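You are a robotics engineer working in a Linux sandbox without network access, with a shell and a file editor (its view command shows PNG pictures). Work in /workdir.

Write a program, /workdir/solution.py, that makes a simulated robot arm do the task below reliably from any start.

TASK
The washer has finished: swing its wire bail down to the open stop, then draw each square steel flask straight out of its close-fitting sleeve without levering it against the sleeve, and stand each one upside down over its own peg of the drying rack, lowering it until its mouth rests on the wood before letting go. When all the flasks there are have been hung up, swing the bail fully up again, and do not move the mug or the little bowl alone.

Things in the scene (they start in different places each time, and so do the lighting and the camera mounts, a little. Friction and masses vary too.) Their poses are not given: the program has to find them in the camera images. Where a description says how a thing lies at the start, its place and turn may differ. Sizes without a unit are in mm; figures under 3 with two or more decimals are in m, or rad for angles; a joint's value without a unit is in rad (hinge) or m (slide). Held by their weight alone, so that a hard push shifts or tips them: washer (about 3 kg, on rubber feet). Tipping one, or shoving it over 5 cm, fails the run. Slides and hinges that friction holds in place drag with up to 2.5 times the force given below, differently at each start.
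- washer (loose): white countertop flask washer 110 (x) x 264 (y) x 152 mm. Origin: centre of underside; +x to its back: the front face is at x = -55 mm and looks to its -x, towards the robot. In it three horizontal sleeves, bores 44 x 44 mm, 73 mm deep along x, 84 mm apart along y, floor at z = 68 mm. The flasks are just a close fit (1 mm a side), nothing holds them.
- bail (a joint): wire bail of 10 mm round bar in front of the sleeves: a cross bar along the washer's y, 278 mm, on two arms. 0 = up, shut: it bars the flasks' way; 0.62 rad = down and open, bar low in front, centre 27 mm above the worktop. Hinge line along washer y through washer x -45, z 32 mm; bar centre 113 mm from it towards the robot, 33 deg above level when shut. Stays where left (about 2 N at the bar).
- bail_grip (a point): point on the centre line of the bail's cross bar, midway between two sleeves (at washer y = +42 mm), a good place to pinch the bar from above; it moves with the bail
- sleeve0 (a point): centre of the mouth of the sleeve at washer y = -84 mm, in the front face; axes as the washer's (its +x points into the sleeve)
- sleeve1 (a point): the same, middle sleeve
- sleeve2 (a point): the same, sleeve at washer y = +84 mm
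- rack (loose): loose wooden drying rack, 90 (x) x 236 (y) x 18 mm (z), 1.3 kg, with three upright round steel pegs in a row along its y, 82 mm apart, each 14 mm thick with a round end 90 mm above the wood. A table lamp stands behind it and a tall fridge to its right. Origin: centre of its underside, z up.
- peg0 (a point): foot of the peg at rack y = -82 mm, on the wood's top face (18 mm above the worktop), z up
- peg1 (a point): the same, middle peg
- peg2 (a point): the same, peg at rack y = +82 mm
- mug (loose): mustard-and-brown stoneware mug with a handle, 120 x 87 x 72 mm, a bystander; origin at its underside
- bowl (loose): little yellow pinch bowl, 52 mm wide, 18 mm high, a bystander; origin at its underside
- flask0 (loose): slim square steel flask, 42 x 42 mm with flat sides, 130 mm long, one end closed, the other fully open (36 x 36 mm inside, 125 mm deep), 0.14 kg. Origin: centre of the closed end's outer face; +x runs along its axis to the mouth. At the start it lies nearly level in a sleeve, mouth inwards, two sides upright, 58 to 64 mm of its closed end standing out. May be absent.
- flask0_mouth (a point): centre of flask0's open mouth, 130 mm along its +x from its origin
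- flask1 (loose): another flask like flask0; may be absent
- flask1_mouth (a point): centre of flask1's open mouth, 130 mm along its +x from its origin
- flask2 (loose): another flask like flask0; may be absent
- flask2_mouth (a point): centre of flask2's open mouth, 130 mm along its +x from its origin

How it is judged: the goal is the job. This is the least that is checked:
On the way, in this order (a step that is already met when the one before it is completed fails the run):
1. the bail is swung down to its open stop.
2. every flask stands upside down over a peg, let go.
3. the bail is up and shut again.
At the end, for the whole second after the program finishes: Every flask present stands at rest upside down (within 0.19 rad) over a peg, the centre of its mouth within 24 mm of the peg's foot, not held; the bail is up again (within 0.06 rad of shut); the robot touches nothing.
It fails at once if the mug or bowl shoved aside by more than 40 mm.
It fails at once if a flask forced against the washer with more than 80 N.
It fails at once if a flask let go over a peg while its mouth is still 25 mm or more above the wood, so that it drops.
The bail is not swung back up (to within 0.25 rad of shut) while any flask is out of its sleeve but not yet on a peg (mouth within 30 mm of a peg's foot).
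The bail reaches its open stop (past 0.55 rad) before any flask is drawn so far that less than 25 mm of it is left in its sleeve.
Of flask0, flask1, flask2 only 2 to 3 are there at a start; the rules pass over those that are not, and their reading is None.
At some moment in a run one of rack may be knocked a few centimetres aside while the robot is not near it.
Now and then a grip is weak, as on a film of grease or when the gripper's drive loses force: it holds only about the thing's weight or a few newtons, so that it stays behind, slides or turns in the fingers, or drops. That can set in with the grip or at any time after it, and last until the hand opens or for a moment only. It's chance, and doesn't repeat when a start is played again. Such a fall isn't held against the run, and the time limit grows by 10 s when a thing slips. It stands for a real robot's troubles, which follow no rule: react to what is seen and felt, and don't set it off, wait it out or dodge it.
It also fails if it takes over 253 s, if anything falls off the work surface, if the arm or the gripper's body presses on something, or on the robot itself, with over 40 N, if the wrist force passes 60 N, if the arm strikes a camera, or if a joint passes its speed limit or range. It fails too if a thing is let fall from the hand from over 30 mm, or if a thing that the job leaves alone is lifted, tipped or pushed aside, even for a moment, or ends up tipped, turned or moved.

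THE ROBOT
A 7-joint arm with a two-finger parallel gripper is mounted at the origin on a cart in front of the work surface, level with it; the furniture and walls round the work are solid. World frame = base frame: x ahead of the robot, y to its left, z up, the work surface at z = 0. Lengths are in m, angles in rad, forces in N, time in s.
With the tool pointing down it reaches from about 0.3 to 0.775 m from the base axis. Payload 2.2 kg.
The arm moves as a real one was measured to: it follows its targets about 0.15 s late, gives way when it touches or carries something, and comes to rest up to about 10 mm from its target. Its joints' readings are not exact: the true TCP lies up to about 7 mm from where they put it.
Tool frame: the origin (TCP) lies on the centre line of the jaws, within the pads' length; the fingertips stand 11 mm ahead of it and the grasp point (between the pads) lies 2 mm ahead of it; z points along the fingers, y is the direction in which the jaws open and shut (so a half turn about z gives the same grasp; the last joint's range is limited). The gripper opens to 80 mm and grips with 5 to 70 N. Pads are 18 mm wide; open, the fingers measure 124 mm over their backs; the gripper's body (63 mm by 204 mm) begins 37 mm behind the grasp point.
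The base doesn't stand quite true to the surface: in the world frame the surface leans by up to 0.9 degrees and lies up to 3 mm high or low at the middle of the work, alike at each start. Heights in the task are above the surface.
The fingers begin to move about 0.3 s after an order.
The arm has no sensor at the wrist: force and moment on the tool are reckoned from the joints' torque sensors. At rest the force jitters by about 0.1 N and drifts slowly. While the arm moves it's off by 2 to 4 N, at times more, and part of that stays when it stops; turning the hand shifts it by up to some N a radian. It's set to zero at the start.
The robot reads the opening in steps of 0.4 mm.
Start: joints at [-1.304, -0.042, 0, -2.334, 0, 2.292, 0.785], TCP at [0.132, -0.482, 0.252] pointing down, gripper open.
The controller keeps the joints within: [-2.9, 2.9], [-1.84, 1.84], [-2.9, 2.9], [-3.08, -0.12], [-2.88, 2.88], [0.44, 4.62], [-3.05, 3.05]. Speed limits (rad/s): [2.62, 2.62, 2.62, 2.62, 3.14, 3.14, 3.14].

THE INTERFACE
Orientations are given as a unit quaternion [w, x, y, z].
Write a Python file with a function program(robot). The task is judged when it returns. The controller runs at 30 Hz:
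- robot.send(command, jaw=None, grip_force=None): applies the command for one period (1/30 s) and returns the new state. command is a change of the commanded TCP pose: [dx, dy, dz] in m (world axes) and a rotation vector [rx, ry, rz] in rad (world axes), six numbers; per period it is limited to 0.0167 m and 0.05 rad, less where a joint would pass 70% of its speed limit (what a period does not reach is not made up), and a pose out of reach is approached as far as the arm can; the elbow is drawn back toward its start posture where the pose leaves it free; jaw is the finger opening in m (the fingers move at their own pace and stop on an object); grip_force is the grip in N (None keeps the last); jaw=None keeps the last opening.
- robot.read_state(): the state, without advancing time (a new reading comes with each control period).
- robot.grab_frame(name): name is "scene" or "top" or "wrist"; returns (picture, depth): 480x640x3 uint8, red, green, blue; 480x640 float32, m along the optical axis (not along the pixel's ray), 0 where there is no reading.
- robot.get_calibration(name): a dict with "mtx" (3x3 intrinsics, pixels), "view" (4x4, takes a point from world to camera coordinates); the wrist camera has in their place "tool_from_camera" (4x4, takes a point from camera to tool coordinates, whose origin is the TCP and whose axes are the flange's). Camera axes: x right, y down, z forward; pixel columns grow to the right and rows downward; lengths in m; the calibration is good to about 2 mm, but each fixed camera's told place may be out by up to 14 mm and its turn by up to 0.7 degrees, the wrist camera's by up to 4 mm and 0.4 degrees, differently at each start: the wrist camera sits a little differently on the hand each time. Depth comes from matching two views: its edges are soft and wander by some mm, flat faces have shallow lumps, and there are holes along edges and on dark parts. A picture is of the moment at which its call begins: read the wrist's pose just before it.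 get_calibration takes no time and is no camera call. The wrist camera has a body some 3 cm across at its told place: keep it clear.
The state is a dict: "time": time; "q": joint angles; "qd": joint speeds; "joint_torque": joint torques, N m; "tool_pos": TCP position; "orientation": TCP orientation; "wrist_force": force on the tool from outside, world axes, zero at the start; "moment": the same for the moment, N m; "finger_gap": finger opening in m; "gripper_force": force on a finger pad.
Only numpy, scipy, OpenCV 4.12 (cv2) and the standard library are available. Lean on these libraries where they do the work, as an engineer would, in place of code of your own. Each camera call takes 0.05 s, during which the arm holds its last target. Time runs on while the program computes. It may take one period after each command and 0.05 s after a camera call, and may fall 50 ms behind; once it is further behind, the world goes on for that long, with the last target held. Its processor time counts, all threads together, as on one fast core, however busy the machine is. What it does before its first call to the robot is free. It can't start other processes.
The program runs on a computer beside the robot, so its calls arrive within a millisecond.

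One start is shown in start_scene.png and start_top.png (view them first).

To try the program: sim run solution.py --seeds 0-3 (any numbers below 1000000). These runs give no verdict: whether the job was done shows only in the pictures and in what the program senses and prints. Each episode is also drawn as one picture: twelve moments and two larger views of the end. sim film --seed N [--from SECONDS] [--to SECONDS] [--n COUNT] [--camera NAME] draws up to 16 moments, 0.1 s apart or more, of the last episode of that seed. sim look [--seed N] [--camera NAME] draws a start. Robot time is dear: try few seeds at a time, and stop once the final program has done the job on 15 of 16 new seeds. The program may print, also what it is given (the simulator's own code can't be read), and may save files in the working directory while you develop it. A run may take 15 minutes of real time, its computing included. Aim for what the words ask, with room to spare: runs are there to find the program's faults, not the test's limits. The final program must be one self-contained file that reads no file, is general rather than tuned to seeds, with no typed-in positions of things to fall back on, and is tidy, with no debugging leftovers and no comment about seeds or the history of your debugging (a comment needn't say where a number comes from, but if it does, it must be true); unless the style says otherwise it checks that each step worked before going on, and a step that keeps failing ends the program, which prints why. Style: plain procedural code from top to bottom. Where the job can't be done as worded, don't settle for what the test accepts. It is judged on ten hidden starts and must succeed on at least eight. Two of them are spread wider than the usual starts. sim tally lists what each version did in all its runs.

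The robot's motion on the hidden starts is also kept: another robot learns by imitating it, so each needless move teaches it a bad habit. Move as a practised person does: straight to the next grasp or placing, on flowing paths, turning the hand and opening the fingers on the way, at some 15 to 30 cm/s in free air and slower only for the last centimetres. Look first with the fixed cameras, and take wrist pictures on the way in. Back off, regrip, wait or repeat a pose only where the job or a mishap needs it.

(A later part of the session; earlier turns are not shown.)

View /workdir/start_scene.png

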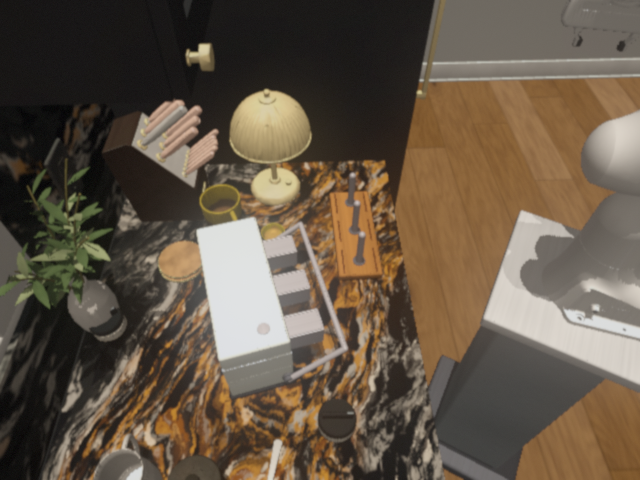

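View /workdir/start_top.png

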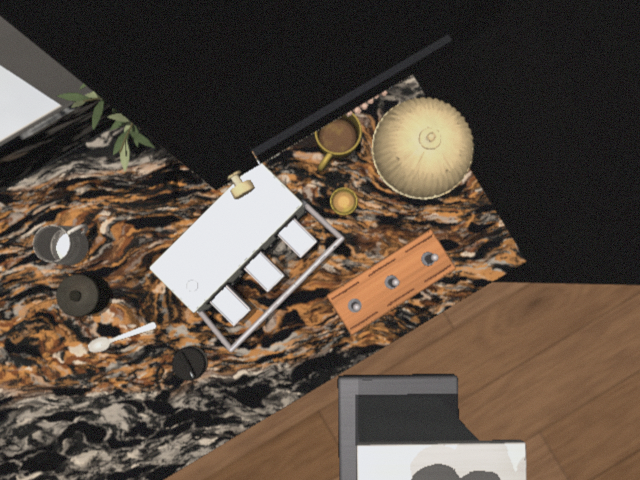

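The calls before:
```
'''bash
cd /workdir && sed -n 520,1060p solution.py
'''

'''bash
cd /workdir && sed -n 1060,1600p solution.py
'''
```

```text
def wrist_points(arm, stride=4):
    """World points seen by the wrist camera, less the fingers, and the tool frame of the moment."""
    state = arm.robot.read_state()
    points = to_world(arm.camera, depth_points(arm, "wrist", stride, 0.035))
    fingers = ((np.abs(points[:, 0]) < 0.014) & (points[:, 2] < FINGERTIP + 0.005)
               & (np.abs(points[:, 1]) > state["finger_gap"] / 2 - 0.003))
    return to_world(tool_frame(state), points[~fingers]), tool_frame(state)


def calibrate_wrist_camera(arm):
    """Shift the camera's told place so that it sees the open fingers where they are."""
    points = depth_points(arm, "wrist", 1, 0.03)
    x, y, z = to_world(arm.camera, points[points[:, 2] < 0.13]).T
    if min(np.sum(y > 0), np.sum(y < 0)) < 1000:
        return
    middle = (np.percentile(y[y > 0], 5) + np.percentile(y[y < 0], 95)) / 2
    pads = np.abs(np.abs(y - middle) - arm.state["finger_gap"] / 2 - 0.004) < 0.002
    ledge = np.median(z[pads & (x < np.percentile(x[pads], 85) - 0.004)])
    face = np.median(x[pads & (z > ledge + 0.003) & (z < ledge + 0.012)])
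    error = np.array([face - PAD_FACE, middle, ledge - PAD_LEDGE])
    if np.all(np.abs(error) < 0.006):
        arm.camera[:3, 3] -= error


def fit_ground(points):
    """Coefficients of z = ax + by + c for the work surface among the points."""
    points = points[(np.abs(points[:, 2]) < 0.04) & (np.hypot(*points[:, :2].T) > 0.28)][::3]
    terms = np.c_[points[:, :2], np.ones(len(points))]
    plane = np.array([0, 0, np.median(points[:, 2])])
    for band in (0.015, 0.008, 0.005, 0.004, 0.003):
        near = np.abs(points[:, 2] - terms @ plane) < band
        plane = np.linalg.lstsq(terms[near], points[near, 2], rcond=None)[0]
    return plane


def fixed_points(arm, name):
    """Points seen by a fixed camera, with z the height above the work surface."""
    view = np.array(arm.robot.get_calibration(name)["view"])
    points = to_local(view, depth_points(arm, name, 2, 0.02))
    plane = fit_ground(points)
    points[:, 2] -= points[:, :2] @ plane[:2] + plane[2]
    points[:, :2] -= points[:, 2:] * -plane[:2]
    return points


def aligned_points(arm, scene, name):
    """World points of a fixed camera, moved to agree with the wrist camera."""
    points = fixed_points(arm, name) + scene.shifts[name]
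    points[:, 2] += ground_height(scene, points)
    return points


def height_map(points):
    """Highest point over each cell of the work area, NaN where nothing was seen."""
    cells = np.round((points[:, :2] - MAP_CORNER) / MAP_CELL).astype(int)
    keep = np.all((cells >= 0) & (cells < MAP_SHAPE), axis=1) & (np.abs(points[:, 2] - 0.07) < 0.1)
    heights = np.full(MAP_SHAPE, np.nan)
    np.fmax.at(heights, tuple(cells[keep].T), points[keep, 2])
    return heights


def rectangle(x, y, yaw, size):
    """Soft-edged template, of unit sum, for a rectangle centred on x = y = 0."""
    out = np.maximum(np.abs(x * np.cos(yaw) + y * np.sin(yaw)) - size[0] / 2,
                     np.abs(y * np.cos(yaw) - x * np.sin(yaw)) - size[1] / 2)
    return (1 - np.tanh(out / MAP_CELL)) / 2 * MAP_CELL ** 2 / (size[0] * size[1])


def match_rectangle(votes, size, yaws, penalty=lambda x, y, yaw: 0.0):
    """The place (x, y, yaw) where a rectangle covers most votes, less the penalty; its score."""
    def loss(place):
        template = rectangle(x + cell[0] - place[0], y + cell[1] - place[1], place[2], size)
        return penalty(*place) - np.sum(patch * template)

    reach = int((np.hypot(*size[:2]) / 2 + 0.02) / MAP_CELL)
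    x, y = np.mgrid[-reach:reach + 1, -reach:reach + 1] * MAP_CELL
    votes = votes.astype(np.float32)
    scores = np.array([cv2.filter2D(votes, -1, rectangle(x, y, yaw, size).astype(np.float32),
                                    borderType=cv2.BORDER_CONSTANT)
                       - penalty(MAP_CELLS[..., 0], MAP_CELLS[..., 1], yaw) for yaw in yaws])
    turn, row, column = np.unravel_index(np.argmax(scores), scores.shape)
    cell = MAP_CELLS[row, column]
    patch = np.pad(votes, reach)[row:row + 2 * reach + 1, column:column + 2 * reach + 1]
    simplex = np.r_[[[0, 0, 0]], np.diag([0.004, 0.004, 0.05])] + [*cell, yaws[turn]]
    best = optimize.minimize(loss, simplex[0], method="Nelder-Mead",
                             options={"initial_simplex": simplex, "xatol": 1e-3, "fatol": 1e-3})
    return best.x, -best.fun


def rack_votes(heights):
    return 1.0 * (np.abs(heights - 0.020) < 0.009) - 1.0 * (heights < 0.011)


def spot_sleeved_flasks(scene, points):
    """Note roughly the flasks that stand out of the sleeves."""
    local = to_local(scene.washer, points)
    for sleeve, y in enumerate(SLEEVE_Y):
        top = [FRONT_X - 0.033, y, SLEEVE_Z + FLASK_SIZE[2] / 2]
        if np.sum(box_distance(local, top, [0.036, 0.03, 0.03]) < 0) > 40:
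            scene.sleeved.setdefault(sleeve, frame([FRONT_X - STANDING_OUT, y, SLEEVE_Z]))


def survey(arm):
    """First look with the fixed cameras: washer, flasks, rack and everything to keep clear of."""
    clouds = {name: fixed_points(arm, name) for name in ("top", "scene")}
    yaws = np.radians(np.arange(-90, 90, 7.5))
    places = {}
    for name, points in clouds.items():
        heights = height_map(points)
        lid = np.abs(heights - WASHER_SIZE[2]) < 0.014
        places[name], score = match_rectangle(2.0 * lid - np.isfinite(heights), WASHER_SIZE, yaws)
        if score < 0.2:
            raise GiveUp(f"the {name} camera does not show the washer")
        x, y, yaw = places[name]
        places[name][2] += np.pi * (x * np.cos(yaw) + y * np.sin(yaw) < 0)
    rack, score = match_rectangle(rack_votes(height_map(clouds["top"])), RACK_SIZE, yaws)
    if score < 0.2:
        raise GiveUp("the top camera does not show the rack")
    washer = np.mean(list(places.values()), axis=0)
    shifts = {name: np.r_[washer[:2] - place[:2], 0] for name, place in places.items()}
    scene = SimpleNamespace(
        washer=frame([*washer[:2], 0], washer[2]), rack=frame([*rack[:2], 0] + shifts["top"], rack[2]),
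        shifts=shifts, grid_origin=np.array(GRID_CORNER), ground=np.zeros(3), bail=0.0,
        sleeved={}, hung={}, loose=[])

    points = np.vstack([clouds[name] + shifts[name] for name in clouds])
    spot_sleeved_flasks(scene, points)
    scene.count = len(scene.sleeved)
    if not scene.count:
        raise GiveUp("no flask is to be seen in the washer")

    points = points[points[:, 2] > 0.014]
    points = points[things_distance(scene, points, standing_flasks(scene)) > 0.03]
    under_bail = box_distance(to_local(scene.washer, points), [-0.12, 0, 0.06], [0.14, 0.32, 0.12]) < 0
    points = points[~under_bail & ~on_robot(arm, points)]
    edges = [low + GRID_CELL * (np.arange(count + 1) - 0.5)
             for low, count in zip(scene.grid_origin, GRID_SHAPE)]
    solid = np.histogramdd(points, edges)[0] > 0
    labels = ndimage.label(solid, np.ones((3, 3, 3)))[0]
    solid &= np.bincount(labels.ravel())[labels] > 8
    scene.grid = ndimage.distance_transform_edt(~solid, GRID_CELL) - GRID_CELL / 2
    return scene


def on_robot(arm, points):
    """Which of the points lie on the arm or the hand."""
    frames = link_frames(np.array([arm.state["q"]]))[0]
    corners = np.r_[[0 * UP], frames[[0, 2, 3, 4, 6], :3, 3]]
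    near = [rod_distance(points, a, b, 0.14) < 0 for a, b in zip(corners, corners[1:])]
    balls = np.vstack(hand_balls(arm, arm.state["finger_gap"]))
    distance, nearest = cKDTree(ball_centres(frames[7], balls)).query(points)
    return np.any(near, axis=0) | (distance < balls[nearest, 3] + 0.03)


def fit(distance, points, start, bands, most=700):
    """Parameters that bring distance(parameters, points) to zero for the points near the model.

    The parameters are scaled alike; a faint pull keeps those that the points leave open at their
    start.  Also returns the share of the first band's points that lie on the fitted model."""
    values = np.array(start, float)
    points = points[np.abs(distance(values, points)) < bands[0]]
    if len(points) < 60:
        return values, 0.0
    points = points[::1 + len(points) // most]
    for band in bands:
        near = points[np.abs(distance(values, points)) < band]
        values = optimize.least_squares(
            lambda v: np.r_[distance(v, near), 0.3 * (v - start)], values, loss="soft_l1",
            f_scale=band / 5, xtol=1e-2, ftol=1e-2, max_nfev=6).x
    return values, np.mean(np.abs(distance(values, points)) < 0.0025)


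def standing(ground, x, y, yaw):
    """Frame of a thing that stands at this place on the plane z = ax + by + c."""
    tilt = np.array([0, 0, 0, ground[1], -ground[0], 0])
    return displaced(frame([x, y, ground @ [x, y, 1]], yaw), tilt)


def see_washer(scene, points, bands=(0.012, 0.004)):
    """Refine the washer's place, and the surface it stands on, from wrist points."""
    def moved(values):
        return standing(ground, *(start + values / [1, 1, 0.1]))

    def distance(values, near):
        washer = moved(values)
        return np.min([washer_distance(washer, near), bail_distance(washer, scene.bail, near)]
                      + [flask_distance(washer @ f, near) for f in scene.sleeved.values()], axis=0)

    start = np.r_[scene.washer[:2, 3], heading(scene.washer)]
    points = points[np.linalg.norm(points[:, :2] - start[:2], axis=1) < 0.33]
    low = np.abs(height_above_ground(scene, points)) < 0.008
    ground = fit_ground(points[low]) if low.sum() > 2000 else scene.ground
    values, share = fit(distance, points[height_above_ground(scene, points) > 0.02], np.zeros(3), bands)
    if share > 0.6:
        scene.washer = moved(values)
    return share > 0.6


def see_sleeve(scene, points, sleeve):
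    """The flask standing out of a sleeve, in the washer's frame, or None if none is seen."""
    x, y, z = to_local(scene.washer, points).T
    out, above = FRONT_X - x, z - SLEEVE_Z - FLASK_SIZE[2] / 2
    top = ((np.abs(y - SLEEVE_Y[sleeve]) < 0.013) & (out > 0.008) & (out < FLASK_SIZE[0])
           & (above < 0.006) & (above > -0.006 - 0.2 * out))
    if top.sum() < 60:
        return None
    end = np.percentile(out[top], 99)
    top &= out < end - 0.005
    if top.sum() < 40:
        return None
    slope, lip = np.polyfit(out[top], above[top], 1)
    if abs(lip) > 0.005 or np.std(above[top] - slope * out[top]) > 0.002:
        return None
    return frame([FRONT_X - end, SLEEVE_Y[sleeve], SLEEVE_Z + lip + slope * end], dip=slope)


def see_bail(scene, points):
    """Read the bail's angle from wrist points on the top of its bar; False if it is not seen."""
    x, y, z = (to_local(scene.washer, points) - HINGE).T
    near = (np.abs(y) < 0.125) & (np.abs(np.hypot(x, z) - BAIL_REACH) < 0.007)
    points = points[near & (height_above_ground(scene, points) > 0.012)]
    for flask in standing_flasks(scene):
        points = points[flask_distance(flask, points) > 0.005]
    angles = np.arange(-0.05, BAIL_OPEN + 0.05, 0.01)
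    offsets = to_local(scene.washer, points) - np.array([bar_centre(angle) for angle in angles])[:, None]
    gaps = np.hypot(offsets[..., 0], offsets[..., 2]) - BAR_RADIUS
    votes = np.sum(np.exp(-(gaps / 0.0015) ** 2) * (offsets[..., 2] > 0), axis=1)
    if votes.max() < 25:
        return False
    scene.bail = np.clip(angles[np.argmax(votes)], 0, BAIL_OPEN)
    return True


def see_rack(scene, points, eye):
    """Refine the rack's place from the pegs in wrist points; False if it is not where it was."""
    local, eye = to_local(scene.rack, points), to_local(scene.rack, eye)
    middle, half = RACK_SIZE[2] + PEG_HEIGHT / 2, PEG_HEIGHT / 2 - 0.014
    shafts, rays = local[np.abs(local[:, 2] - middle) < half], local - eye
    seen, errors, seen_through = [], [], False
    for y in [y for peg, y in enumerate(PEG_Y) if peg not in scene.hung]:
        near = shafts[np.hypot(shafts[:, 0], shafts[:, 1] - y) < 0.034]
        face = np.median(near[:, :2], axis=0) if len(near) >= 20 else None
        if (face is not None and np.ptp(near[:, 2]) > 0.015
                and np.mean(np.linalg.norm(near[:, :2] - face, axis=1) < PEG_RADIUS + 0.002) > 0.8):
            sight = (face - eye[:2]) / np.linalg.norm(face - eye[:2])
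            seen.append(y)
            errors.append(face + 0.85 * PEG_RADIUS * sight - [0, y])
        else:
            share = rays[:, :2] @ ([0, y] - eye[:2]) / np.sum(rays[:, :2] ** 2, axis=1)
            passing = np.abs(eye + share[:, None] * rays - [0, y, middle])[(share > 0) & (share < 0.85)]
            seen_through |= np.sum(np.all(passing < [0.003, 0.003, half], axis=1)) > 40
    if not seen:
        return not seen_through
    errors, spread = np.array(errors), np.array(seen) - np.mean(seen)
    turn = -spread @ errors[:, 0] / (spread @ spread + 0.001)
    wood = local[box_distance(local, RACK_SIZE[2] * UP, RACK_SIZE * [0.8, 0.9, 1]) < 0, 2]
    lift = np.median(wood) - RACK_SIZE[2] if len(wood) > 50 else 0.0
    scene.rack = scene.rack @ frame([*errors.mean(0) + [turn * np.mean(seen), 0], lift], turn)
    return np.linalg.norm(errors, axis=1).max() < 0.017


def check_rack(arm, scene, tolerance=0.014):
    """Look from the top for flasks missing from the rack; False if it is not where it was."""
    def penalty(x, y, yaw):
        return 15 * ((x - was[0]) ** 2 + (y - was[1]) ** 2) + 3 * (yaw - was[2]) ** 2

    was = np.r_[scene.rack[:2, 3], heading(scene.rack)]
    points = fixed_points(arm, "top") + scene.shifts["top"]
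    points = points[np.linalg.norm(points[:, :2] - was[:2], axis=1) < 0.21]
    heights = height_map(points[bail_distance(scene.washer, scene.bail, points) > 0.014])
    votes = rack_votes(heights)
    place, score = match_rectangle(votes, RACK_SIZE, was[2] + np.radians([-10, 0, 10]), penalty)
    x, y = (MAP_CELLS[votes != 0] - was[:2]).T
    play = np.array([-0.4, 0, 0.4]) * tolerance
    gain = score - max(votes[votes != 0] @ rectangle(x - dx, y - dy, was[2], RACK_SIZE)
                       for dx in play for dy in play)
    moved = np.linalg.norm(place[:2] - was[:2])
    in_place = moved + PEG_Y[2] * abs(place[2] - was[2]) < tolerance or gain < 0.015 + 0.03 * score
    if not in_place:
        print(f"the rack has moved by {moved * 1000:.0f} mm")
        scene.rack = frame([*place[:2], scene.rack[2, 3]], place[2])
    for peg in list(scene.hung):
        around = heights[np.linalg.norm(MAP_CELLS - peg_foot(scene, peg)[:2], axis=-1) < 0.024]
        if np.mean(around < RACK_SIZE[2] + 0.015) > 0.4 and not np.any(around > FLASK_SIZE[0]):
            print(f"the flask is not on peg {peg}")
            del scene.hung[peg]
    return in_place


def stray_points(arm, scene):
    """What all three cameras see above the work surface, less the robot and the furniture."""
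    points = np.r_[aligned_points(arm, scene, "top"), aligned_points(arm, scene, "scene"),
                   wrist_points(arm)[0]]
    points = points[np.abs(height_above_ground(scene, points) - 0.1) < 0.072]
    return points[(clutter_distance(scene, points) > 0.01) & ~on_robot(arm, points)]


def spot_fallen_flask(scene, points):
    """Rough frame of a flask that lies or stands where nothing should be, or None."""
    heights = height_map(points[things_distance(scene, points, standing_flasks(scene)) > 0.012])
    patches = ndimage.label(ndimage.binary_opening(ndimage.binary_closing(np.isfinite(heights)),
                                                   np.ones((4, 4))))[0]
    sizes = np.bincount(patches.ravel(), minlength=2)[1:]
    patch = (patches == 1 + np.argmax(sizes)) & np.isfinite(heights)
    if patch.sum() < 60:
        return None
    cells, heights = MAP_CELLS[patch], heights[patch]
    middle, sides, degrees = cv2.minAreaRect(cells.astype(np.float32))
    yaw = np.radians(degrees + 90 * (sides[1] > sides[0]))
    if max(sides) < 0.08 and np.median(heights) > FLASK_SIZE[0] - 0.025:
        return frame([*middle, np.percentile(heights, 75)], yaw, np.pi / 2)
    along, across = ((cells - middle) @ frame(0, yaw)[:2, :2]).T
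    ridge = (np.abs(along) < 0.35 * max(sides)) & (np.abs(across) < 0.014)
    slope, top = np.polyfit(along[ridge], heights[ridge], 1)
    centre = frame([*middle, top - FLASK_SIZE[2] / 2 * np.hypot(1, slope)], yaw, -np.arctan(slope))
    return centre @ frame(FLASK_SIZE * [-0.5, 0, 0])


def see_loose_flask(scene, points, flask):
    """Refine a loose flask's frame from wrist points; None if they do not show it."""
    def moved(values):
        middle = frame(FLASK_SIZE * [0.5, 0, 0])
        return displaced(flask @ middle, values / [1, 1, 1, 0.04, 0.04, 0.04]) @ np.linalg.inv(middle)

    points = points[flask_distance(flask, points) < 0.025]
    points = points[height_above_ground(scene, points) > 0.006]
    points = points[things_distance(scene, points, other_flasks(scene, flask)) > 0.005]
    values, share = fit(lambda v, near: flask_distance(moved(v), near), points, np.zeros(6),
                        (0.025, 0.01, 0.005, 0.003))
    return moved(values) if share > 0.6 else None


def mouth_first(flask, points, eye):
    """The flask's frame with its x axis towards the open end, or None if no end is in view."""
    for trial in (flask, flask @ frame(FLASK_SIZE * [1, 0, 0], np.pi)):
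        origin, rays = to_local(trial, eye), (points - eye) @ trial[:3, :3]
        if origin[0] > -0.2 * np.linalg.norm(origin):
            continue
        rays = rays[rays[:, 0] > 0.001]
        share = -origin[0] / rays[:, 0]
        through = np.abs(origin + share[:, None] * rays).max(1) < 0.014
        beyond = ((1 - share) * np.linalg.norm(rays, axis=1))[through]
        if np.sum(beyond > -0.008) > 20:
            is_open = np.median(beyond[beyond > -0.008]) > 0.009
            return trial @ frame(FLASK_SIZE * [1, 0, 0], np.pi) if is_open else trial
    return None


def in_hand(lean, inset=GRIP_INSET, beside=0.0):
    """A held flask's frame in the tool frame; lean is how far its mouth points along the fingers."""
    flask = frame(0.002 * UP, dip=-lean) @ np.diag([1, -1, -1, 1])
    return flask @ frame([-inset, 0, beside])


def hold_of(flask, tool):
    """The (lean, inset, beside) with which a hand at this tool frame holds the flask."""
    axis = flask[:3, 0] @ tool[:3, :3]
    inset, _, beside = to_local(flask, to_world(tool, 0.002 * UP))
    return np.array([np.arctan2(axis[2], axis[0]), inset, -beside])


def see_held(points, tool, hold):
    """The held flask's (lean, inset, beside) from wrist points, or None if it is not there."""
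    points = to_local(tool, points)
    points = points[(np.abs(points[:, 1]) < 0.016) & (np.linalg.norm(points, axis=1) < 0.145)]
    if len(points) < 100:
        return None
    few = points[::1 + len(points) // 150]
    leans = hold[0] + np.radians(np.arange(-42, 130, 6))
    votes = [np.sum(np.exp(-(flask_distance(in_hand(lean, *hold[1:]), few) / 0.007) ** 2))
             for lean in leans]
    scale = np.array([0.06, 1, 1])
    start = np.array([leans[np.argmax(votes)], *hold[1:]]) * scale
    values, share = fit(lambda v, near: flask_distance(in_hand(*v / scale), near),
                        points, start, (0.015, 0.004), 300)
    return values / scale if share > 0.6 else None


# ---------------------------------------------------------------- the bail

def bar_waypoint(scene, y, angle, turn, standoff, speed):
    """The hand, turned from the washer's heading, with the bar this far ahead of its TCP."""
    attitude = np.r_[0, 0, 0, heading(scene.washer) + turn[0], turn[1:]]
    bar = to_world(scene.washer, bar_centre(angle, y))
    return waypoint(attitude, speed, bar - standoff * hand_frames(attitude)[:3, 2])


def pressing_arrival(scene, y, pitch):
    """Waypoints that bring the fingertips down on the bar and go with it to just past its stop."""
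    touch, turn = FINGERTIP + BAR_RADIUS, (0, pitch, 0)
    start = min(scene.bail, BAIL_OPEN - 0.2) - 0.03
    stages = [(start, touch + 0.10, FAST), (start, touch + 0.04, BRISK), (start, touch, SLOW),
              ((start + BAIL_OPEN - 0.1) / 2, touch, SLOW + 0.03), (BAIL_OPEN - 0.1, touch, SLOW - 0.02),
              (BAIL_OPEN + 0.03, touch, CREEP / 2)]
    return [bar_waypoint(scene, y, angle, turn, standoff, speed) for angle, standoff, speed in stages]


def open_bail(arm, scene):
    """Press the bar down to its stop with the fingertips; True if it is then seen there."""
    first_visit = not scene.ground.any()
    leave = [waypoint(arm.pose, FAST)] * 3 if first_visit else departure(arm)
    places = [(y, pitch) for y in (-0.042, 0.0, 0.042, 0.084, 0.115) for pitch in (0.1, 0.2)]
    options = [(leave, pressing_arrival(scene, *place)) for place in places]
    chosen, waypoints, cost = best_route(arm, scene, options, FLASK_JAW, standing_flasks(scene),
                                         bail=False)
    if cost > BLOCKED:
        raise GiveUp("there is no room to press the bail down")
    poses = timed(arm, waypoints)
    to_go = np.linalg.norm(poses[:, :3] - poses[-1, :3], axis=1)
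    stroke = np.linalg.norm(waypoints[-4, :3] - waypoints[-1, :3])
    looks = [np.flatnonzero(to_go > stroke + distance)[-1] for distance in (0.065, 0.025)]
    glance = np.argmax(ndimage.uniform_filter1d(peg_view(arm, scene, poses[:looks[0] - 3]), 7)) + 2
    shift = wanted = np.zeros(7)
    pushes = []
    for k, pose in enumerate(poses):
        shift = eased(shift, wanted)
        step(arm, pose + shift)
        if first_visit and k == glance:
            rack_points, rack_tool = wrist_points(arm, 3)
        if k in looks:
            if first_visit and k == looks[0]:
                tie_to_hand(scene, wrist_points(arm)[0], rack_points, (rack_tool @ arm.camera)[:3, 3])
            else:
                see_washer(scene, wrist_points(arm)[0])
            wanted = pressing_arrival(scene, *places[chosen])[-1] - waypoints[-1]
        pushes.append(force(arm)[2])
        if bumped(arm) or (to_go[k] < 0.007 and pushes[-1] > np.median(pushes[-20:]) + 4):
            break
    halt(arm, rise=0.005)
    return see_bail(scene, wrist_points(arm, 3)[0]) and scene.bail > BAIL_OPEN - 0.03


def tie_to_hand(scene, washer_points, rack_points, rack_eye):
    """Move what the fixed cameras saw to where the first wrist pictures of washer and rack put it."""
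    scene.ground = fit_ground(washer_points)
    before = scene.washer[:2, 3]
    if not see_washer(scene, washer_points, (0.025, 0.01, 0.004)):
        raise GiveUp("the wrist camera does not find the washer where the fixed cameras saw it")
    for place in (scene.grid_origin, scene.rack[:3, 3], *scene.shifts.values()):
        place[:2] += scene.washer[:2, 3] - before
    scene.rack[2, 3] = ground_height(scene, scene.rack[:3, 3])
    before = scene.rack[:2, 3]
    if see_rack(scene, rack_points, rack_eye):
        scene.shifts["top"][:2] += scene.rack[:2, 3] - before


def pinching_route(scene, y, side, tilt):
    """Waypoints that bring the fingers astride the bar, that swing it shut, and that leave it.

    The hand leans away from the washer so that its body clears it, the more the nearer it is.
    As the bar turns between the pads it rolls along them, and the hand allows for that."""
    def stage(angle, standoff, speed):
        lean = np.interp(angle, [0, BAIL_OPEN], [0.38, tilt]) - 2.5 * standoff
        rolled = 1.2 * BAR_RADIUS * (scene.bail - angle)
        turn = (side * np.pi / 2, 0, -side * lean)
        return bar_waypoint(scene, y, angle, turn, standoff + rolled - 0.001, speed)

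    bail = scene.bail
    return ([stage(bail, 0.10, FAST), stage(bail, 0.04, BRISK), stage(bail, 0, SLOW)],
            [stage(bail, 0, SLOW), stage(0.75 * bail, 0, BRISK), stage(0.45 * bail, 0, BRISK),
             stage(0.15 * bail, 0, SLOW), stage(-0.025, 0, CREEP)],
            [stage(0, 0, BRISK), stage(0, 0.025, BRISK), stage(0, 0.05, BRISK)])


def swing_bar(arm, waypoints):
    """Take the pinched bar along the waypoints, giving way across its path, until it is at its stop."""
    poses = timed(arm, waypoints)
    along = np.r_[poses[-1, :3] - poses[0, :3], 0, 0, 0]
    along /= np.linalg.norm(along)
    unloaded, pulls = arm.sag.copy(), []
    for pose in np.pad(poses, [(0, 25), (0, 0)], "edge"):
        step(arm, pose)
        arm.sag = unloaded + along * (along @ (arm.sag - unloaded))
        pulls.append(-force(arm) @ along[:3])
        to_go = (poses[-1, :3] - arm.state["tool_pos"]) @ along[:3]
        stopped = to_go < 0.0015 or (to_go < 0.004 and pulls[-1] > np.median(pulls) + 4)
        if stopped or bumped(arm) or arm.state["finger_gap"] < BAR_RADIUS:
            break
    arm.sag = unloaded


def reach_for_bar(arm, scene):
    """Bring the open fingers astride the bar; the (y, side, tilt) of the pinch, or None."""
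    places = [(y, side, tilt) for y in (-0.042, 0.0, 0.042, 0.08, 0.112) for side in (1, -1)
              for tilt in (0.2, 0.3)]
    routes = [pinching_route(scene, *place) for place in places]
    options = [(departure(arm), arrival + swing) for arrival, swing, _ in routes]
    chosen, waypoints, cost = best_route(arm, scene, options, BAR_JAW, standing_flasks(scene),
                                         bail=False)
    if cost > BLOCKED:
        raise GiveUp("there is no room to pinch the bail")
    wait_for_fingers(arm)
    waypoints = waypoints[:-len(routes[chosen][1])]
    poses = timed(arm, waypoints)
    look = np.flatnonzero(np.linalg.norm(poses[:, :3] - poses[-1, :3], axis=1) > 0.055)[-1]
    shift = wanted = np.zeros(7)
    for k, pose in enumerate(poses):
        shift = eased(shift, wanted)
        if np.linalg.norm(pose[:3] - poses[0, :3]) > 0.05 or k == look:
            arm.jaw, arm.grip = BAR_JAW, BAR_GRIP
        step(arm, pose + shift)
        if k == look:
            points = wrist_points(arm)[0]
            see_washer(scene, points)
            see_bail(scene, points)
            wanted = pinching_route(scene, *places[chosen])[0][-1] - waypoints[-1]
        if bumped(arm):
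            return None
    return places[chosen]


def shut_bail(arm, scene):
    """Pinch the bar and, if every flask still hangs, swing it up; True if it is then seen shut."""
    place = reach_for_bar(arm, scene)
    if place is None:
        return False
    order_fingers(arm, 0.0)
    check_rack(arm, scene)
    wait_for_fingers(arm)
    _, swing, leave = pinching_route(scene, *place)
    if len(scene.hung) == scene.count:
        swing_bar(arm, np.array(swing))
    arm.jaw, arm.ordered = BAR_JAW, arm.state["time"]
    halt(arm)
    wait_for_fingers(arm)
    for pose in timed(arm, np.array(leave) + np.r_[arm.pose - leave[0][:6], 0]):
        step(arm, pose)
    points = wrist_points(arm, 3)[0]
    see_bail(scene, points)  # roughly at first: the fit of the washer takes in the bail
    see_washer(scene, points)
    return see_bail(scene, points) and scene.bail < 0.03


# ---------------------------------------------------------------- the flasks

def grasp_pose(flask, lean, near_yaw):
    return hand_pose(flask @ np.linalg.inv(in_hand(lean)), near_yaw)


def grasp_arrival(grasp, slant):
    """Waypoints that slide the open fingers over a flask, slanting in from its closed end."""
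```

```text
    """Waypoints that slide the open fingers over a flask, slanting in from its closed end."""
    way = np.array([-np.sin(slant) * np.cos(grasp[3]), -np.sin(slant) * np.sin(grasp[3]), np.cos(slant)])
    return [waypoint(grasp, FAST, 0.075 * way), waypoint(grasp, BRISK, 0.035 * way),
            waypoint(grasp, SLOW)]


def seat_pose(scene, peg, hold, yaw):
    """The pose in which the held flask stands upright on the wood round a peg."""
    pose = np.array([0, 0, 0, yaw, hold[0] - np.pi / 2, 0])
    mouth = to_world(hand_frames(pose) @ in_hand(*hold), FLASK_SIZE * [1, 0, 0])
    pose[:3] = peg_foot(scene, peg) - mouth
    return pose


def seat_arrival(seat):
    """Waypoints that bring the mouth over the peg and straight down to the wood."""
    return [waypoint(seat, speed, height * UP) for height, speed in
            ((PEG_HEIGHT + 0.045, BRISK + 0.04), (PEG_HEIGHT - 0.012, SLOW), (0.04, BRISK),
             (0.012, SLOW), (0.0, CREEP))]


def draw_departure(scene, grasp, sleeve):
    """Waypoints that draw a flask straight out of its sleeve, or lift it if it is in none."""
    if sleeve is None:
        return [waypoint(grasp, speed, height * UP) for height, speed in
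                ((0, SLOW), (0.025, SLOW), (0.07, BRISK), (0.14, BRISK))]
    flask = scene.sleeved[sleeve]
    inside = flask[0, 3] + FLASK_SIZE[0] - FRONT_X
    out, droop = -scene.washer[:3, 0], flask[2, 0]
    level = waypoint(grasp, SLOW, droop * (FLASK_SIZE[0] - inside - GRIP_INSET) * UP)
    level[4] -= droop
    lifted = waypoint(level, BRISK + 0.03, (inside + 0.018) * out + 0.075 * UP)
    lifted[4] = 0.0
    return [waypoint(grasp, SLOW), waypoint(level, SLOW + 0.02, (inside - 0.002) * out),
            waypoint(level, SLOW, (inside + 0.016) * out), lifted]


def seat_yaws(arm, scene, peg, hold, yaw, flasks):
    """Headings of the hand round a peg, best first by room and turning, and the best one's cost."""
    yaws = yaw + np.radians(np.arange(-200, 201, 8))
    foot = peg_foot(scene, peg)
    poses = np.tile(seat_pose(scene, peg, hold, 0.0), (len(yaws), 1))
    poses[:, :3] = foot + Rotation.from_euler("z", yaws).apply(poses[0, :3] - foot)
    poses[:, 3] = yaws
    lowering = poses[:, None] + np.outer([0, 0.05, 0.11], [0, 0, 1, 0, 0, 0])
    cost = hand_crowding(arm, scene, lowering, FLASK_JAW, flasks) + np.abs(yaws - yaw) / TURN_RATE
    cost += BLOCKED * (np.abs(yaws - np.arctan2(foot[1], foot[0])) > 3.05)
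    return yaws[np.argsort(cost)], cost.min()


def peg_order(arm, scene):
    """The free pegs, in the order of filling in which hung flasks are least in the hand's way."""
    @cache
    def cost(peg, filled):
        flasks = [scene.rack @ flask for flask in scene.hung.values()]
        flasks += [frame(peg_foot(scene, other) + FLASK_SIZE[0] * UP, heading(scene.rack), np.pi / 2)
                   for other in filled]
        sleeve = sleeves[len(filled)]
        lean = np.pi / 2 if sleeve is None else np.median(LEANS)
        total = seat_yaws(arm, scene, peg, (lean,), heading(scene.washer), flasks)[1]
        if sleeve is not None:
            grasp = grasp_pose(flask_at(scene, sleeve), lean, 0.0)
            draw = spline(np.array(draw_departure(scene, grasp, sleeve)), 4)
            total += hand_crowding(arm, scene, draw, FLASK_SIZE[1], flasks)
        return total

    def order_cost(pegs):
        order = pegs[:len(sleeves)]
        distances = [np.linalg.norm(peg_foot(scene, peg) - scene.washer[:3, 3]) for peg in order]
        reaching_past = np.sum(np.diff(distances) > 0.02)
        return 1.5 * reaching_past + sum(cost(peg, frozenset(order[:k])) for k, peg in enumerate(order))

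    sleeves = [None] * len(scene.loose) + sorted(scene.sleeved)
    free = [peg for peg in range(len(PEG_Y)) if peg not in scene.hung]
    return free if len(free) == 1 else list(min(permutations(free), key=order_cost))


def grips_on(flask, sleeve):
    """The (lean, pose) pairs in which the hand could take a flask from above by its closed end."""
    radial = np.arctan2(flask[1, 3], flask[0, 3])
    if sleeve is not None:
        return [(lean, grasp_pose(flask, lean, radial)) for lean in LEANS]
    grips = []
    for quarter in range(4):
        rolled = displaced(flask, np.r_[0, 0, 0, flask[:3, 0] * quarter * np.pi / 2])
        for lean in np.radians([6, 18, 30, 45, 60, 75, 90]):
            pose = grasp_pose(rolled, lean, radial + np.pi / 4)
            if abs(pose[4]) < 0.85 and abs(pose[5]) < 0.8:
                grips.append((lean, pose))
    return grips


def hanging_costs(arm, scene, flask, sleeve, grips, peg):
    """What it would cost, with each of the grips, to take a flask to a peg."""
    others = other_flasks(scene, flask)
    routes = np.array([route(departure(arm), grasp_arrival(grasp, 0.5)) for _, grasp in grips])
    joints = predict(arm.state["q"], spline(routes, 8))[0][:, -1]
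    which, carries = [], []
    for k, (lean, grasp) in enumerate(grips):
        for yaw in seat_yaws(arm, scene, peg, (lean,), grasp[3], others)[0][:4]:
            which.append(k)
            carries.append(route(draw_departure(scene, grasp, sleeve),
                                 seat_arrival(seat_pose(scene, peg, (lean,), yaw))))
    held = np.array([in_hand(grips[k][0]) for k in which])
    costs = route_costs(arm, scene, joints[which], np.array(carries), FLASK_SIZE[1], others, held)
    return costs.reshape(len(grips), -1).min(1)


def plan_grasp(arm, scene, sleeve, pegs):
    """The lean and the waypoints with which to take a flask to the first peg that has room.

    That peg is put first in the list.  None if a hung flask should be moved to it from above."""
    flask, flasks = flask_at(scene, sleeve), standing_flasks(scene)
    grips = grips_on(flask, sleeve)
    if not grips:
        raise GiveUp("the flask lies so that the hand cannot take it")
    slants = (0.2, 0.8)
    draws = [draw_departure(scene, grasp, sleeve) for _, grasp in grips]
    options = [(departure(arm), grasp_arrival(grasp, slant) + draw)
               for (_, grasp), draw in zip(grips, draws) for slant in slants]
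    plans = []
    for peg in pegs:
        if flask_distance(flask, peg_foot(scene, peg) + PEG_HEIGHT * UP) < 0:
            continue
        later = np.minimum(hanging_costs(arm, scene, flask, sleeve, grips, peg), BLOCKED / 2)
        chosen, waypoints, cost = best_route(arm, scene, options, FLASK_JAW, flasks,
                                             np.repeat(later, len(slants)))
        grip = chosen // len(slants)
        plans.append((cost, later[grip], peg, grips[grip][0], waypoints[:-len(draws[grip])]))
        if later[grip] < TIGHT:
            break
    cost, hanging, peg, lean, waypoints = min(plans, key=lambda plan: plan[0])
    if cost > BLOCKED:
        raise GiveUp("there is no room for the hand to take the next flask")
    if sleeve is not None and scene.hung and hanging > TIGHT:
        from_above = seat_yaws(arm, scene, peg, (np.pi / 2,), arm.pose[3], flasks)[1]
        if from_above < hanging - TIGHT / 2:
            return None
    pegs.sort(key=lambda other: other != peg)
    return lean, waypoints


def plan_regrip(arm, scene, sleeve):
    """The lean and the waypoints for a sleeved flask that the hand is in line with already, or None."""
    if sleeve is None:
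        return None
    flask = flask_at(scene, sleeve)
    lean, _, beside = hold_of(flask, tool_frame(arm.state))
    grasp = grasp_pose(flask, lean, arm.pose[3])
    if (abs(beside) > 0.015 or abs(grasp[3] - arm.pose[3]) > 0.1
            or np.linalg.norm(grasp[:3] - arm.pose[:3]) > 0.06):
        return None
    return lean, np.linspace(waypoint(arm.pose, BRISK), waypoint(grasp, SLOW), 3)


def plan_carry(arm, scene, pegs, hold, departures, blind_cost):
    """The first of the pegs that the held flask can be taken to, and the way by one of the departures.

    A way on which the wrist camera never sees the pegs costs blind_cost more."""
    flasks = standing_flasks(scene)
    for peg in pegs:
        yaws = seat_yaws(arm, scene, peg, hold, arm.pose[3], flasks)[0][:8]
        options = [(leave, seat_arrival(seat_pose(scene, peg, hold, yaw)))
                   for leave in departures for yaw in yaws]
        views = [peg_view(arm, scene, spline(route(*option), 3), hold).max() for option in options]
        blindness = blind_cost * np.clip(1 - np.array(views) / 0.6, 0, 1)
        held = np.array([in_hand(*hold)] * len(options))
        _, waypoints, cost = best_route(arm, scene, options, FLASK_SIZE[1], flasks, blindness, held)
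        if cost < BLOCKED:
            return peg, waypoints
    raise GiveUp("there is no room to hang the flask on any free peg")


def fresh_departures(arm, seat, look):
    """Departures from mid-carry; if the rack needs a look, also by way of a view from either side."""
    leave = departure(arm, np.clip(seat[2] + PEG_HEIGHT + 0.008 - arm.pose[2], 0.004, 0.1), back=0.0)
    if not look:
        return [leave]
    views = [waypoint(leave[-1], FAST, frame(0, arm.pose[3])[:3, :3] @ [0.08, side, 0.02])
             for side in (-0.07, 0.07)]
    for view in views:
        view[4] = max(view[4], -0.3)
    return [[*leave, last] for last in (leave[-1], *views)]


def flask_at(scene, sleeve):
    """The frame of the flask in a sleeve, or of the first loose one if sleeve is None."""
    return scene.loose[0] if sleeve is None else scene.washer @ scene.sleeved[sleeve]


def look_at_flask(arm, scene, sleeve):
    """Update a flask's place from a wrist picture, or forget it and return False if it is gone."""
    points = wrist_points(arm)[0]
    if sleeve is None:
        flask = see_loose_flask(scene, points, scene.loose[0])
        scene.loose[:1] = [] if flask is None else [flask]
        return flask is not None
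    see_washer(scene, points)
    scene.sleeved[sleeve] = see_sleeve(scene, points, sleeve)
    if scene.sleeved[sleeve] is None:
        del scene.sleeved[sleeve]
    return sleeve in scene.sleeved


def reach_for_flask(arm, scene, sleeve, lean, waypoints):
    """Bring the open fingers round a flask; the flask's frame, turned to suit the hand, or None."""
    flask = flask_at(scene, sleeve)
    wait_for_fingers(arm)
    poses = timed(arm, waypoints)
    planned = np.linalg.inv(flask) @ hand_frames(poses[-1])
    far = np.flatnonzero(np.linalg.norm(poses[:, :3] - poses[-1, :3], axis=1) > 0.04)
    shift = wanted = np.zeros(7)
    for k, pose in enumerate(poses):
        shift = eased(shift, wanted)
        step(arm, pose + shift)
        if len(far) and k == far[-1]:
            if not look_at_flask(arm, scene, sleeve):
                halt(arm)
                return None
            flask = flask_at(scene, sleeve)
            grasp = (hand_pose(flask @ planned, pose[3]) if sleeve is None
                     else grasp_pose(flask, lean, pose[3]))
            wanted = np.r_[grasp - poses[-1, :6], 0]
        if bumped(arm):
            return None
    arm.pose = (poses[-1] + wanted)[:6]
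    settle(arm, 0.005)
    return hand_frames(arm.pose) @ in_hand(lean)


def peg_view(arm, scene, poses, hold=None):
    """For each pose, the share of the free pegs that the wrist camera sees past fingers and flask."""
    spots = np.array([peg_foot(scene, peg) + height * UP for height in (0.01, 0.035, 0.06, 0.085)
                      for peg in range(len(PEG_Y)) if peg not in scene.hung])
    seen = ball_centres(np.linalg.inv(hand_frames(poses) @ arm.camera), spots)
    across, down = seen[..., 0] / seen[..., 2], seen[..., 1] / seen[..., 2]
    visible = (seen[..., 2] > 0) & (np.abs(across) < 0.7) & (down > -0.52) & (down < 0.28)
    if hold is not None:
        sights = seen / np.linalg.norm(seen, axis=-1, keepdims=True)
        rays = sights[:, :, None] * np.linspace(0.06, 0.2, 12)[:, None]
        visible &= flask_distance(np.linalg.inv(arm.camera) @ in_hand(*hold), rays).min(-1) > 0.004
    return np.mean(visible, axis=1)


def holding(arm):
    return arm.state["finger_gap"] > FLASK_SIZE[1] - 0.008


def carry(arm, scene, peg, hold, waypoints, inside):
    """Take the held flask, with this length in a sleeve, to just over its peg, watching all the way.

    Returns how it went ("arrived", "lost", "turned" in the fingers, or "rack" not as planned),
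    the hold as last seen, and the rest of the poses."""
    poses = timed(arm, waypoints)
    seat = poses[-1, :6]
    over_peg = np.flatnonzero(poses[:, 2] > seat[2] + PEG_HEIGHT + 0.008)[-1]
    view = peg_view(arm, scene, poses[:max(over_peg - 15, 1)], hold)
    good = np.flatnonzero(view >= 0.75 * view.max()) + 3
    looks = {np.argmax(poses[:, 2] > poses[0, 2] + 0.035), over_peg - 8}
    if view.any():
        looks.add(good[2 * len(good) // 3])
    shift = wanted = np.zeros(7)
    for k, pose in enumerate(poses[:over_peg]):
        shift = eased(shift, wanted)
        step(arm, pose + shift)
        still_inside = inside - np.linalg.norm(pose[:3] - poses[0, :3]) > 0.025
        weak = arm.state["gripper_force"] < FLASK_GRIP / 2
        if not holding(arm) or (weak and still_inside):
            return "lost", hold, None
        if weak and looks.isdisjoint(range(k - 3, k + 6)):
            looks.add(k + 5)
        if bumped(arm):
            return "lost" if still_inside else "rack", hold, None
        if k in looks:
            points, tool = wrist_points(arm)
            seen = see_held(points, tool, hold)
            hold = hold if seen is None else seen
            points = points[flask_distance(tool @ in_hand(*hold), points) > 0.015]
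            if not see_rack(scene, points, (tool @ arm.camera)[:3, 3]):
                return "rack", hold, None
            wanted = np.r_[seat_pose(scene, peg, hold, seat[3]) - seat, 0]
            if np.linalg.norm(wanted[:3]) > 0.025 or abs(wanted[4]) > 0.12:
                return "turned", hold, None
    return "arrived", hold, poses[over_peg:] + wanted


def peg_outside(arm, scene, hold):
    """Whether the wrist camera shows a peg close beside the lowered flask."""
    points, tool = wrist_points(arm)
    flask = tool @ in_hand(*hold)
    x, y, z = to_local(flask, points).T
    points = points[(x > 0.04) & (x < FLASK_SIZE[0] - 0.015) & (np.hypot(y, z) < 0.055)]
    for other in standing_flasks(scene):
        points = points[flask_distance(other, points) > 0.014]
    return np.sum(flask_distance(flask, points) > 0.007) > 150


def lower_onto_peg(arm, scene, poses, hold):
    """Go down the poses until the flask bears on something; True if it is round the peg, on the wood."""
    seat = poses[-1]
    mouth = to_world(in_hand(*hold), FLASK_SIZE * [1, 0, 0])
    if not check_rack(arm, scene, PEG_MISS):
        return False
    for _ in range(20):
        aside = to_world(tool_frame(arm.state), mouth) - to_world(hand_frames(seat), mouth)
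        if np.linalg.norm(aside[:2]) < 0.008:
            break
        step(arm, poses[0])
    forces = [force(arm)] * 5
    further = seat - np.outer(np.arange(0.001, 0.025, CREEP * PERIOD), [0, 0, 1, 0, 0, 0, 0])
    for pose in np.r_[poses[:-5], further]:
        step(arm, pose, firm=pose[2] > seat[2] + 0.005)
        forces.append(force(arm))
        push = forces[-1] - np.median(forces[-20:-4], axis=0)
        height = arm.state["tool_pos"][2] - seat[2]
        bearing = push[2] > (4 if height < 0.01 else 8)
        if bearing or np.linalg.norm(push) > 1.5 * BUMP_FORCE:
            break
    halt(arm, rise=-0.003)
    slid_in_fingers = height < 0.02 and np.linalg.norm(push[:2]) < push[2]
    too_weak_to_feel = height < -0.01 and arm.state["gripper_force"] < FLASK_GRIP / 2
    on_wood = (bearing and (height < 0.01 or slid_in_fingers)) or too_weak_to_feel
    return on_wood and not peg_outside(arm, scene, hold) and check_rack(arm, scene, PEG_MISS)


def hang_flask(arm, scene, sleeve, pegs, flask):
    """Grip the flask between the fingers, draw it and stand it over a peg; True if it hangs there."""
    arm.grip = FLASK_GRIP
    order_fingers(arm, 0.0)
    for _ in range(7):
        step(arm, arm.pose)
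    look = not check_rack(arm, scene)
    grasp = hand_pose(tool_frame(arm.state), arm.pose[3])
    hold = hold_of(flask, tool_frame(arm.state))
    departures = [draw_departure(scene, grasp, sleeve)]
    # The closing fingers draw the hand into line with the flask; do not pull it back against them.
    arm.sag += difference(hand_frames(grasp), hand_frames(arm.pose)) / 2
    arm.pose = grasp
    if sleeve is None:
        inside = 0.0
        del scene.loose[0]
    else:
        inside = scene.sleeved.pop(sleeve)[0, 3] + FLASK_SIZE[0] - FRONT_X
    for _ in range(2 * TRIES):
        peg, waypoints = plan_carry(arm, scene, pegs, hold, departures, 10 if look else 2)
        wait_for_fingers(arm)
        outcome, hold, lowering = carry(arm, scene, peg, hold, waypoints, inside)
        if outcome == "arrived" and lower_onto_peg(arm, scene, lowering, hold) and holding(arm):
            scene.hung[peg] = np.linalg.inv(scene.rack) @ tool_frame(arm.state) @ in_hand(*hold)
            return True
        halt(arm)
        if outcome == "lost" or not holding(arm):
            print("the grip on the flask has failed")
            return False
        inside, look = 0.0, outcome != "turned"
        if look:
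            print("the peg is not as planned")
            check_rack(arm, scene)
        else:
            print("the flask has turned in the fingers")
        departures = fresh_departures(arm, seat_pose(scene, peg, hold, 0.0), look)
    raise GiveUp(f"the flask will not go over peg {peg}")


def move_to(arm, scene, poses):
    """Move the empty hand to whichever of the poses is easiest to reach."""
    options = [(departure(arm), [waypoint(pose, FAST, 0.01 * UP), waypoint(pose, FAST)])
               for pose in poses]
    waypoints, cost = best_route(arm, scene, options, FLASK_JAW, standing_flasks(scene))[1:]
    if cost > BLOCKED:
        raise GiveUp("there is no room to go and look for the fallen flask")
    for pose in timed(arm, waypoints):
        step(arm, pose)
        if bumped(arm):
            return
    settle(arm, 0.01)


def viewpoints(arm, flask):
    """Hand poses from which the wrist camera sees a fallen flask and into one of its ends."""
    middle = to_world(flask, FLASK_SIZE * [0.5, 0, 0])
    radial = np.arctan2(middle[1], middle[0])
    poses = []
    for side in (-1, 1):
        away = side * flask[:3, 0] * [1, 1, 0]
        eye = middle + 0.16 * away + 0.24 * UP
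        sight = -0.4 * away - UP
        sight /= np.linalg.norm(sight)
        for yaw in radial + np.radians([-45, 0, 45, 90, 135]):
            down = np.cross(sight, [np.sin(yaw), -np.cos(yaw), 0])
            down /= np.linalg.norm(down)
            camera = np.r_[np.c_[np.cross(down, sight), down, sight, eye], [[0, 0, 0, 1]]]
            poses.append(hand_pose(camera @ np.linalg.inv(arm.camera), yaw))
    return poses


def step_aside(arm, scene):
    """Take the hand up and to one side, out of the fixed cameras' way."""
    bearings = np.arctan2(arm.pose[1], arm.pose[0]) + np.array([-0.7, 0.7])
    move_to(arm, scene, [np.array([0.35 * np.cos(bearing), 0.35 * np.sin(bearing), 0.32, bearing, 0, 0])
                         for bearing in bearings])


def find_lost_flask(arm, scene):
    """Find the flask that is not accounted for, and note it as in its sleeve, fallen or hung."""
    check_rack(arm, scene)
    for second_look in (False, True):
        if second_look:
            step_aside(arm, scene)
        points = stray_points(arm, scene)
        spot_sleeved_flasks(scene, points)
        if len(standing_flasks(scene)) >= scene.count:
            return
        flask = spot_fallen_flask(scene, points)
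        if flask is not None:
            break
    else:
        raise GiveUp("a flask fell and is nowhere to be seen")
    scene.loose.append(flask)
    move_to(arm, scene, viewpoints(arm, flask))
    points, tool = wrist_points(arm, 3)
    flask = see_loose_flask(scene, points, flask)
    scene.loose.pop()
    if flask is not None:
        flask = mouth_first(flask, points, (tool @ arm.camera)[:3, 3])
    if flask is None:
        return
    mouth = to_world(flask, FLASK_SIZE * [1, 0, 0])
    for peg in range(len(PEG_Y)):
        if flask[2, 0] < -0.98 and np.linalg.norm(mouth - peg_foot(scene, peg)) < 0.022:
            scene.hung[peg] = np.linalg.inv(scene.rack) @ flask
            return
    scene.loose.append(flask)


def fetch_next_flask(arm, scene):
    """One try at taking a flask to the rack; True if it hangs there."""
    if len(standing_flasks(scene)) < scene.count:
        find_lost_flask(arm, scene)
    if len(standing_flasks(scene)) < scene.count or len(scene.hung) == scene.count:
        return False
    sleeve = None if scene.loose else min(scene.sleeved)
    pegs = peg_order(arm, scene)
    plan = plan_regrip(arm, scene, sleeve) or plan_grasp(arm, scene, sleeve, pegs)
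    if plan is None:
        print("no room for the hand beside the free peg; moving a hung flask there from above")
        scene.loose.append(scene.rack @ scene.hung.popitem()[1])
        return False
    flask = reach_for_flask(arm, scene, sleeve, *plan)
    if flask is None:
        return False
    before = scene.sleeved.get(sleeve)
    hung = hang_flask(arm, scene, sleeve, pegs, flask)
    order_fingers(arm, FLASK_JAW)
    if not hung:
        wait_for_fingers(arm)
        flask = None if sleeve is None else see_sleeve(scene, wrist_points(arm)[0], sleeve)
        if flask is not None:
            # From so near its end may be out of view, and pulling has not made it stand out less.
            scene.sleeved[sleeve] = before if before[0, 3] < flask[0, 3] else flask
    return hung


# ---------------------------------------------------------------- the job

def unload_washer(robot):
    arm = start_arm(robot)
    calibrate_wrist_camera(arm)
    scene = survey(arm)

    if not any(open_bail(arm, scene) for _ in range(TRIES)):
        raise GiveUp("the bail does not go down to its stop")

    mishaps = 0
    while mishaps < 2 * TRIES:
        if len(scene.hung) < scene.count:
            mishaps += not fetch_next_flask(arm, scene)
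        elif shut_bail(arm, scene):
            print(f"{scene.count} flasks hung up and the bail shut")
            return
        else:
            mishaps += 1
    raise GiveUp(f"too many failed tries, with {len(scene.hung)} of {scene.count} flasks hung up"
                 f" and the bail at {scene.bail:.2f} rad")


def program(robot):
    cv2.setNumThreads(1)
    try:
        unload_washer(robot)
    except GiveUp as reason:
        print(f"Gave up: {reason}.")
```

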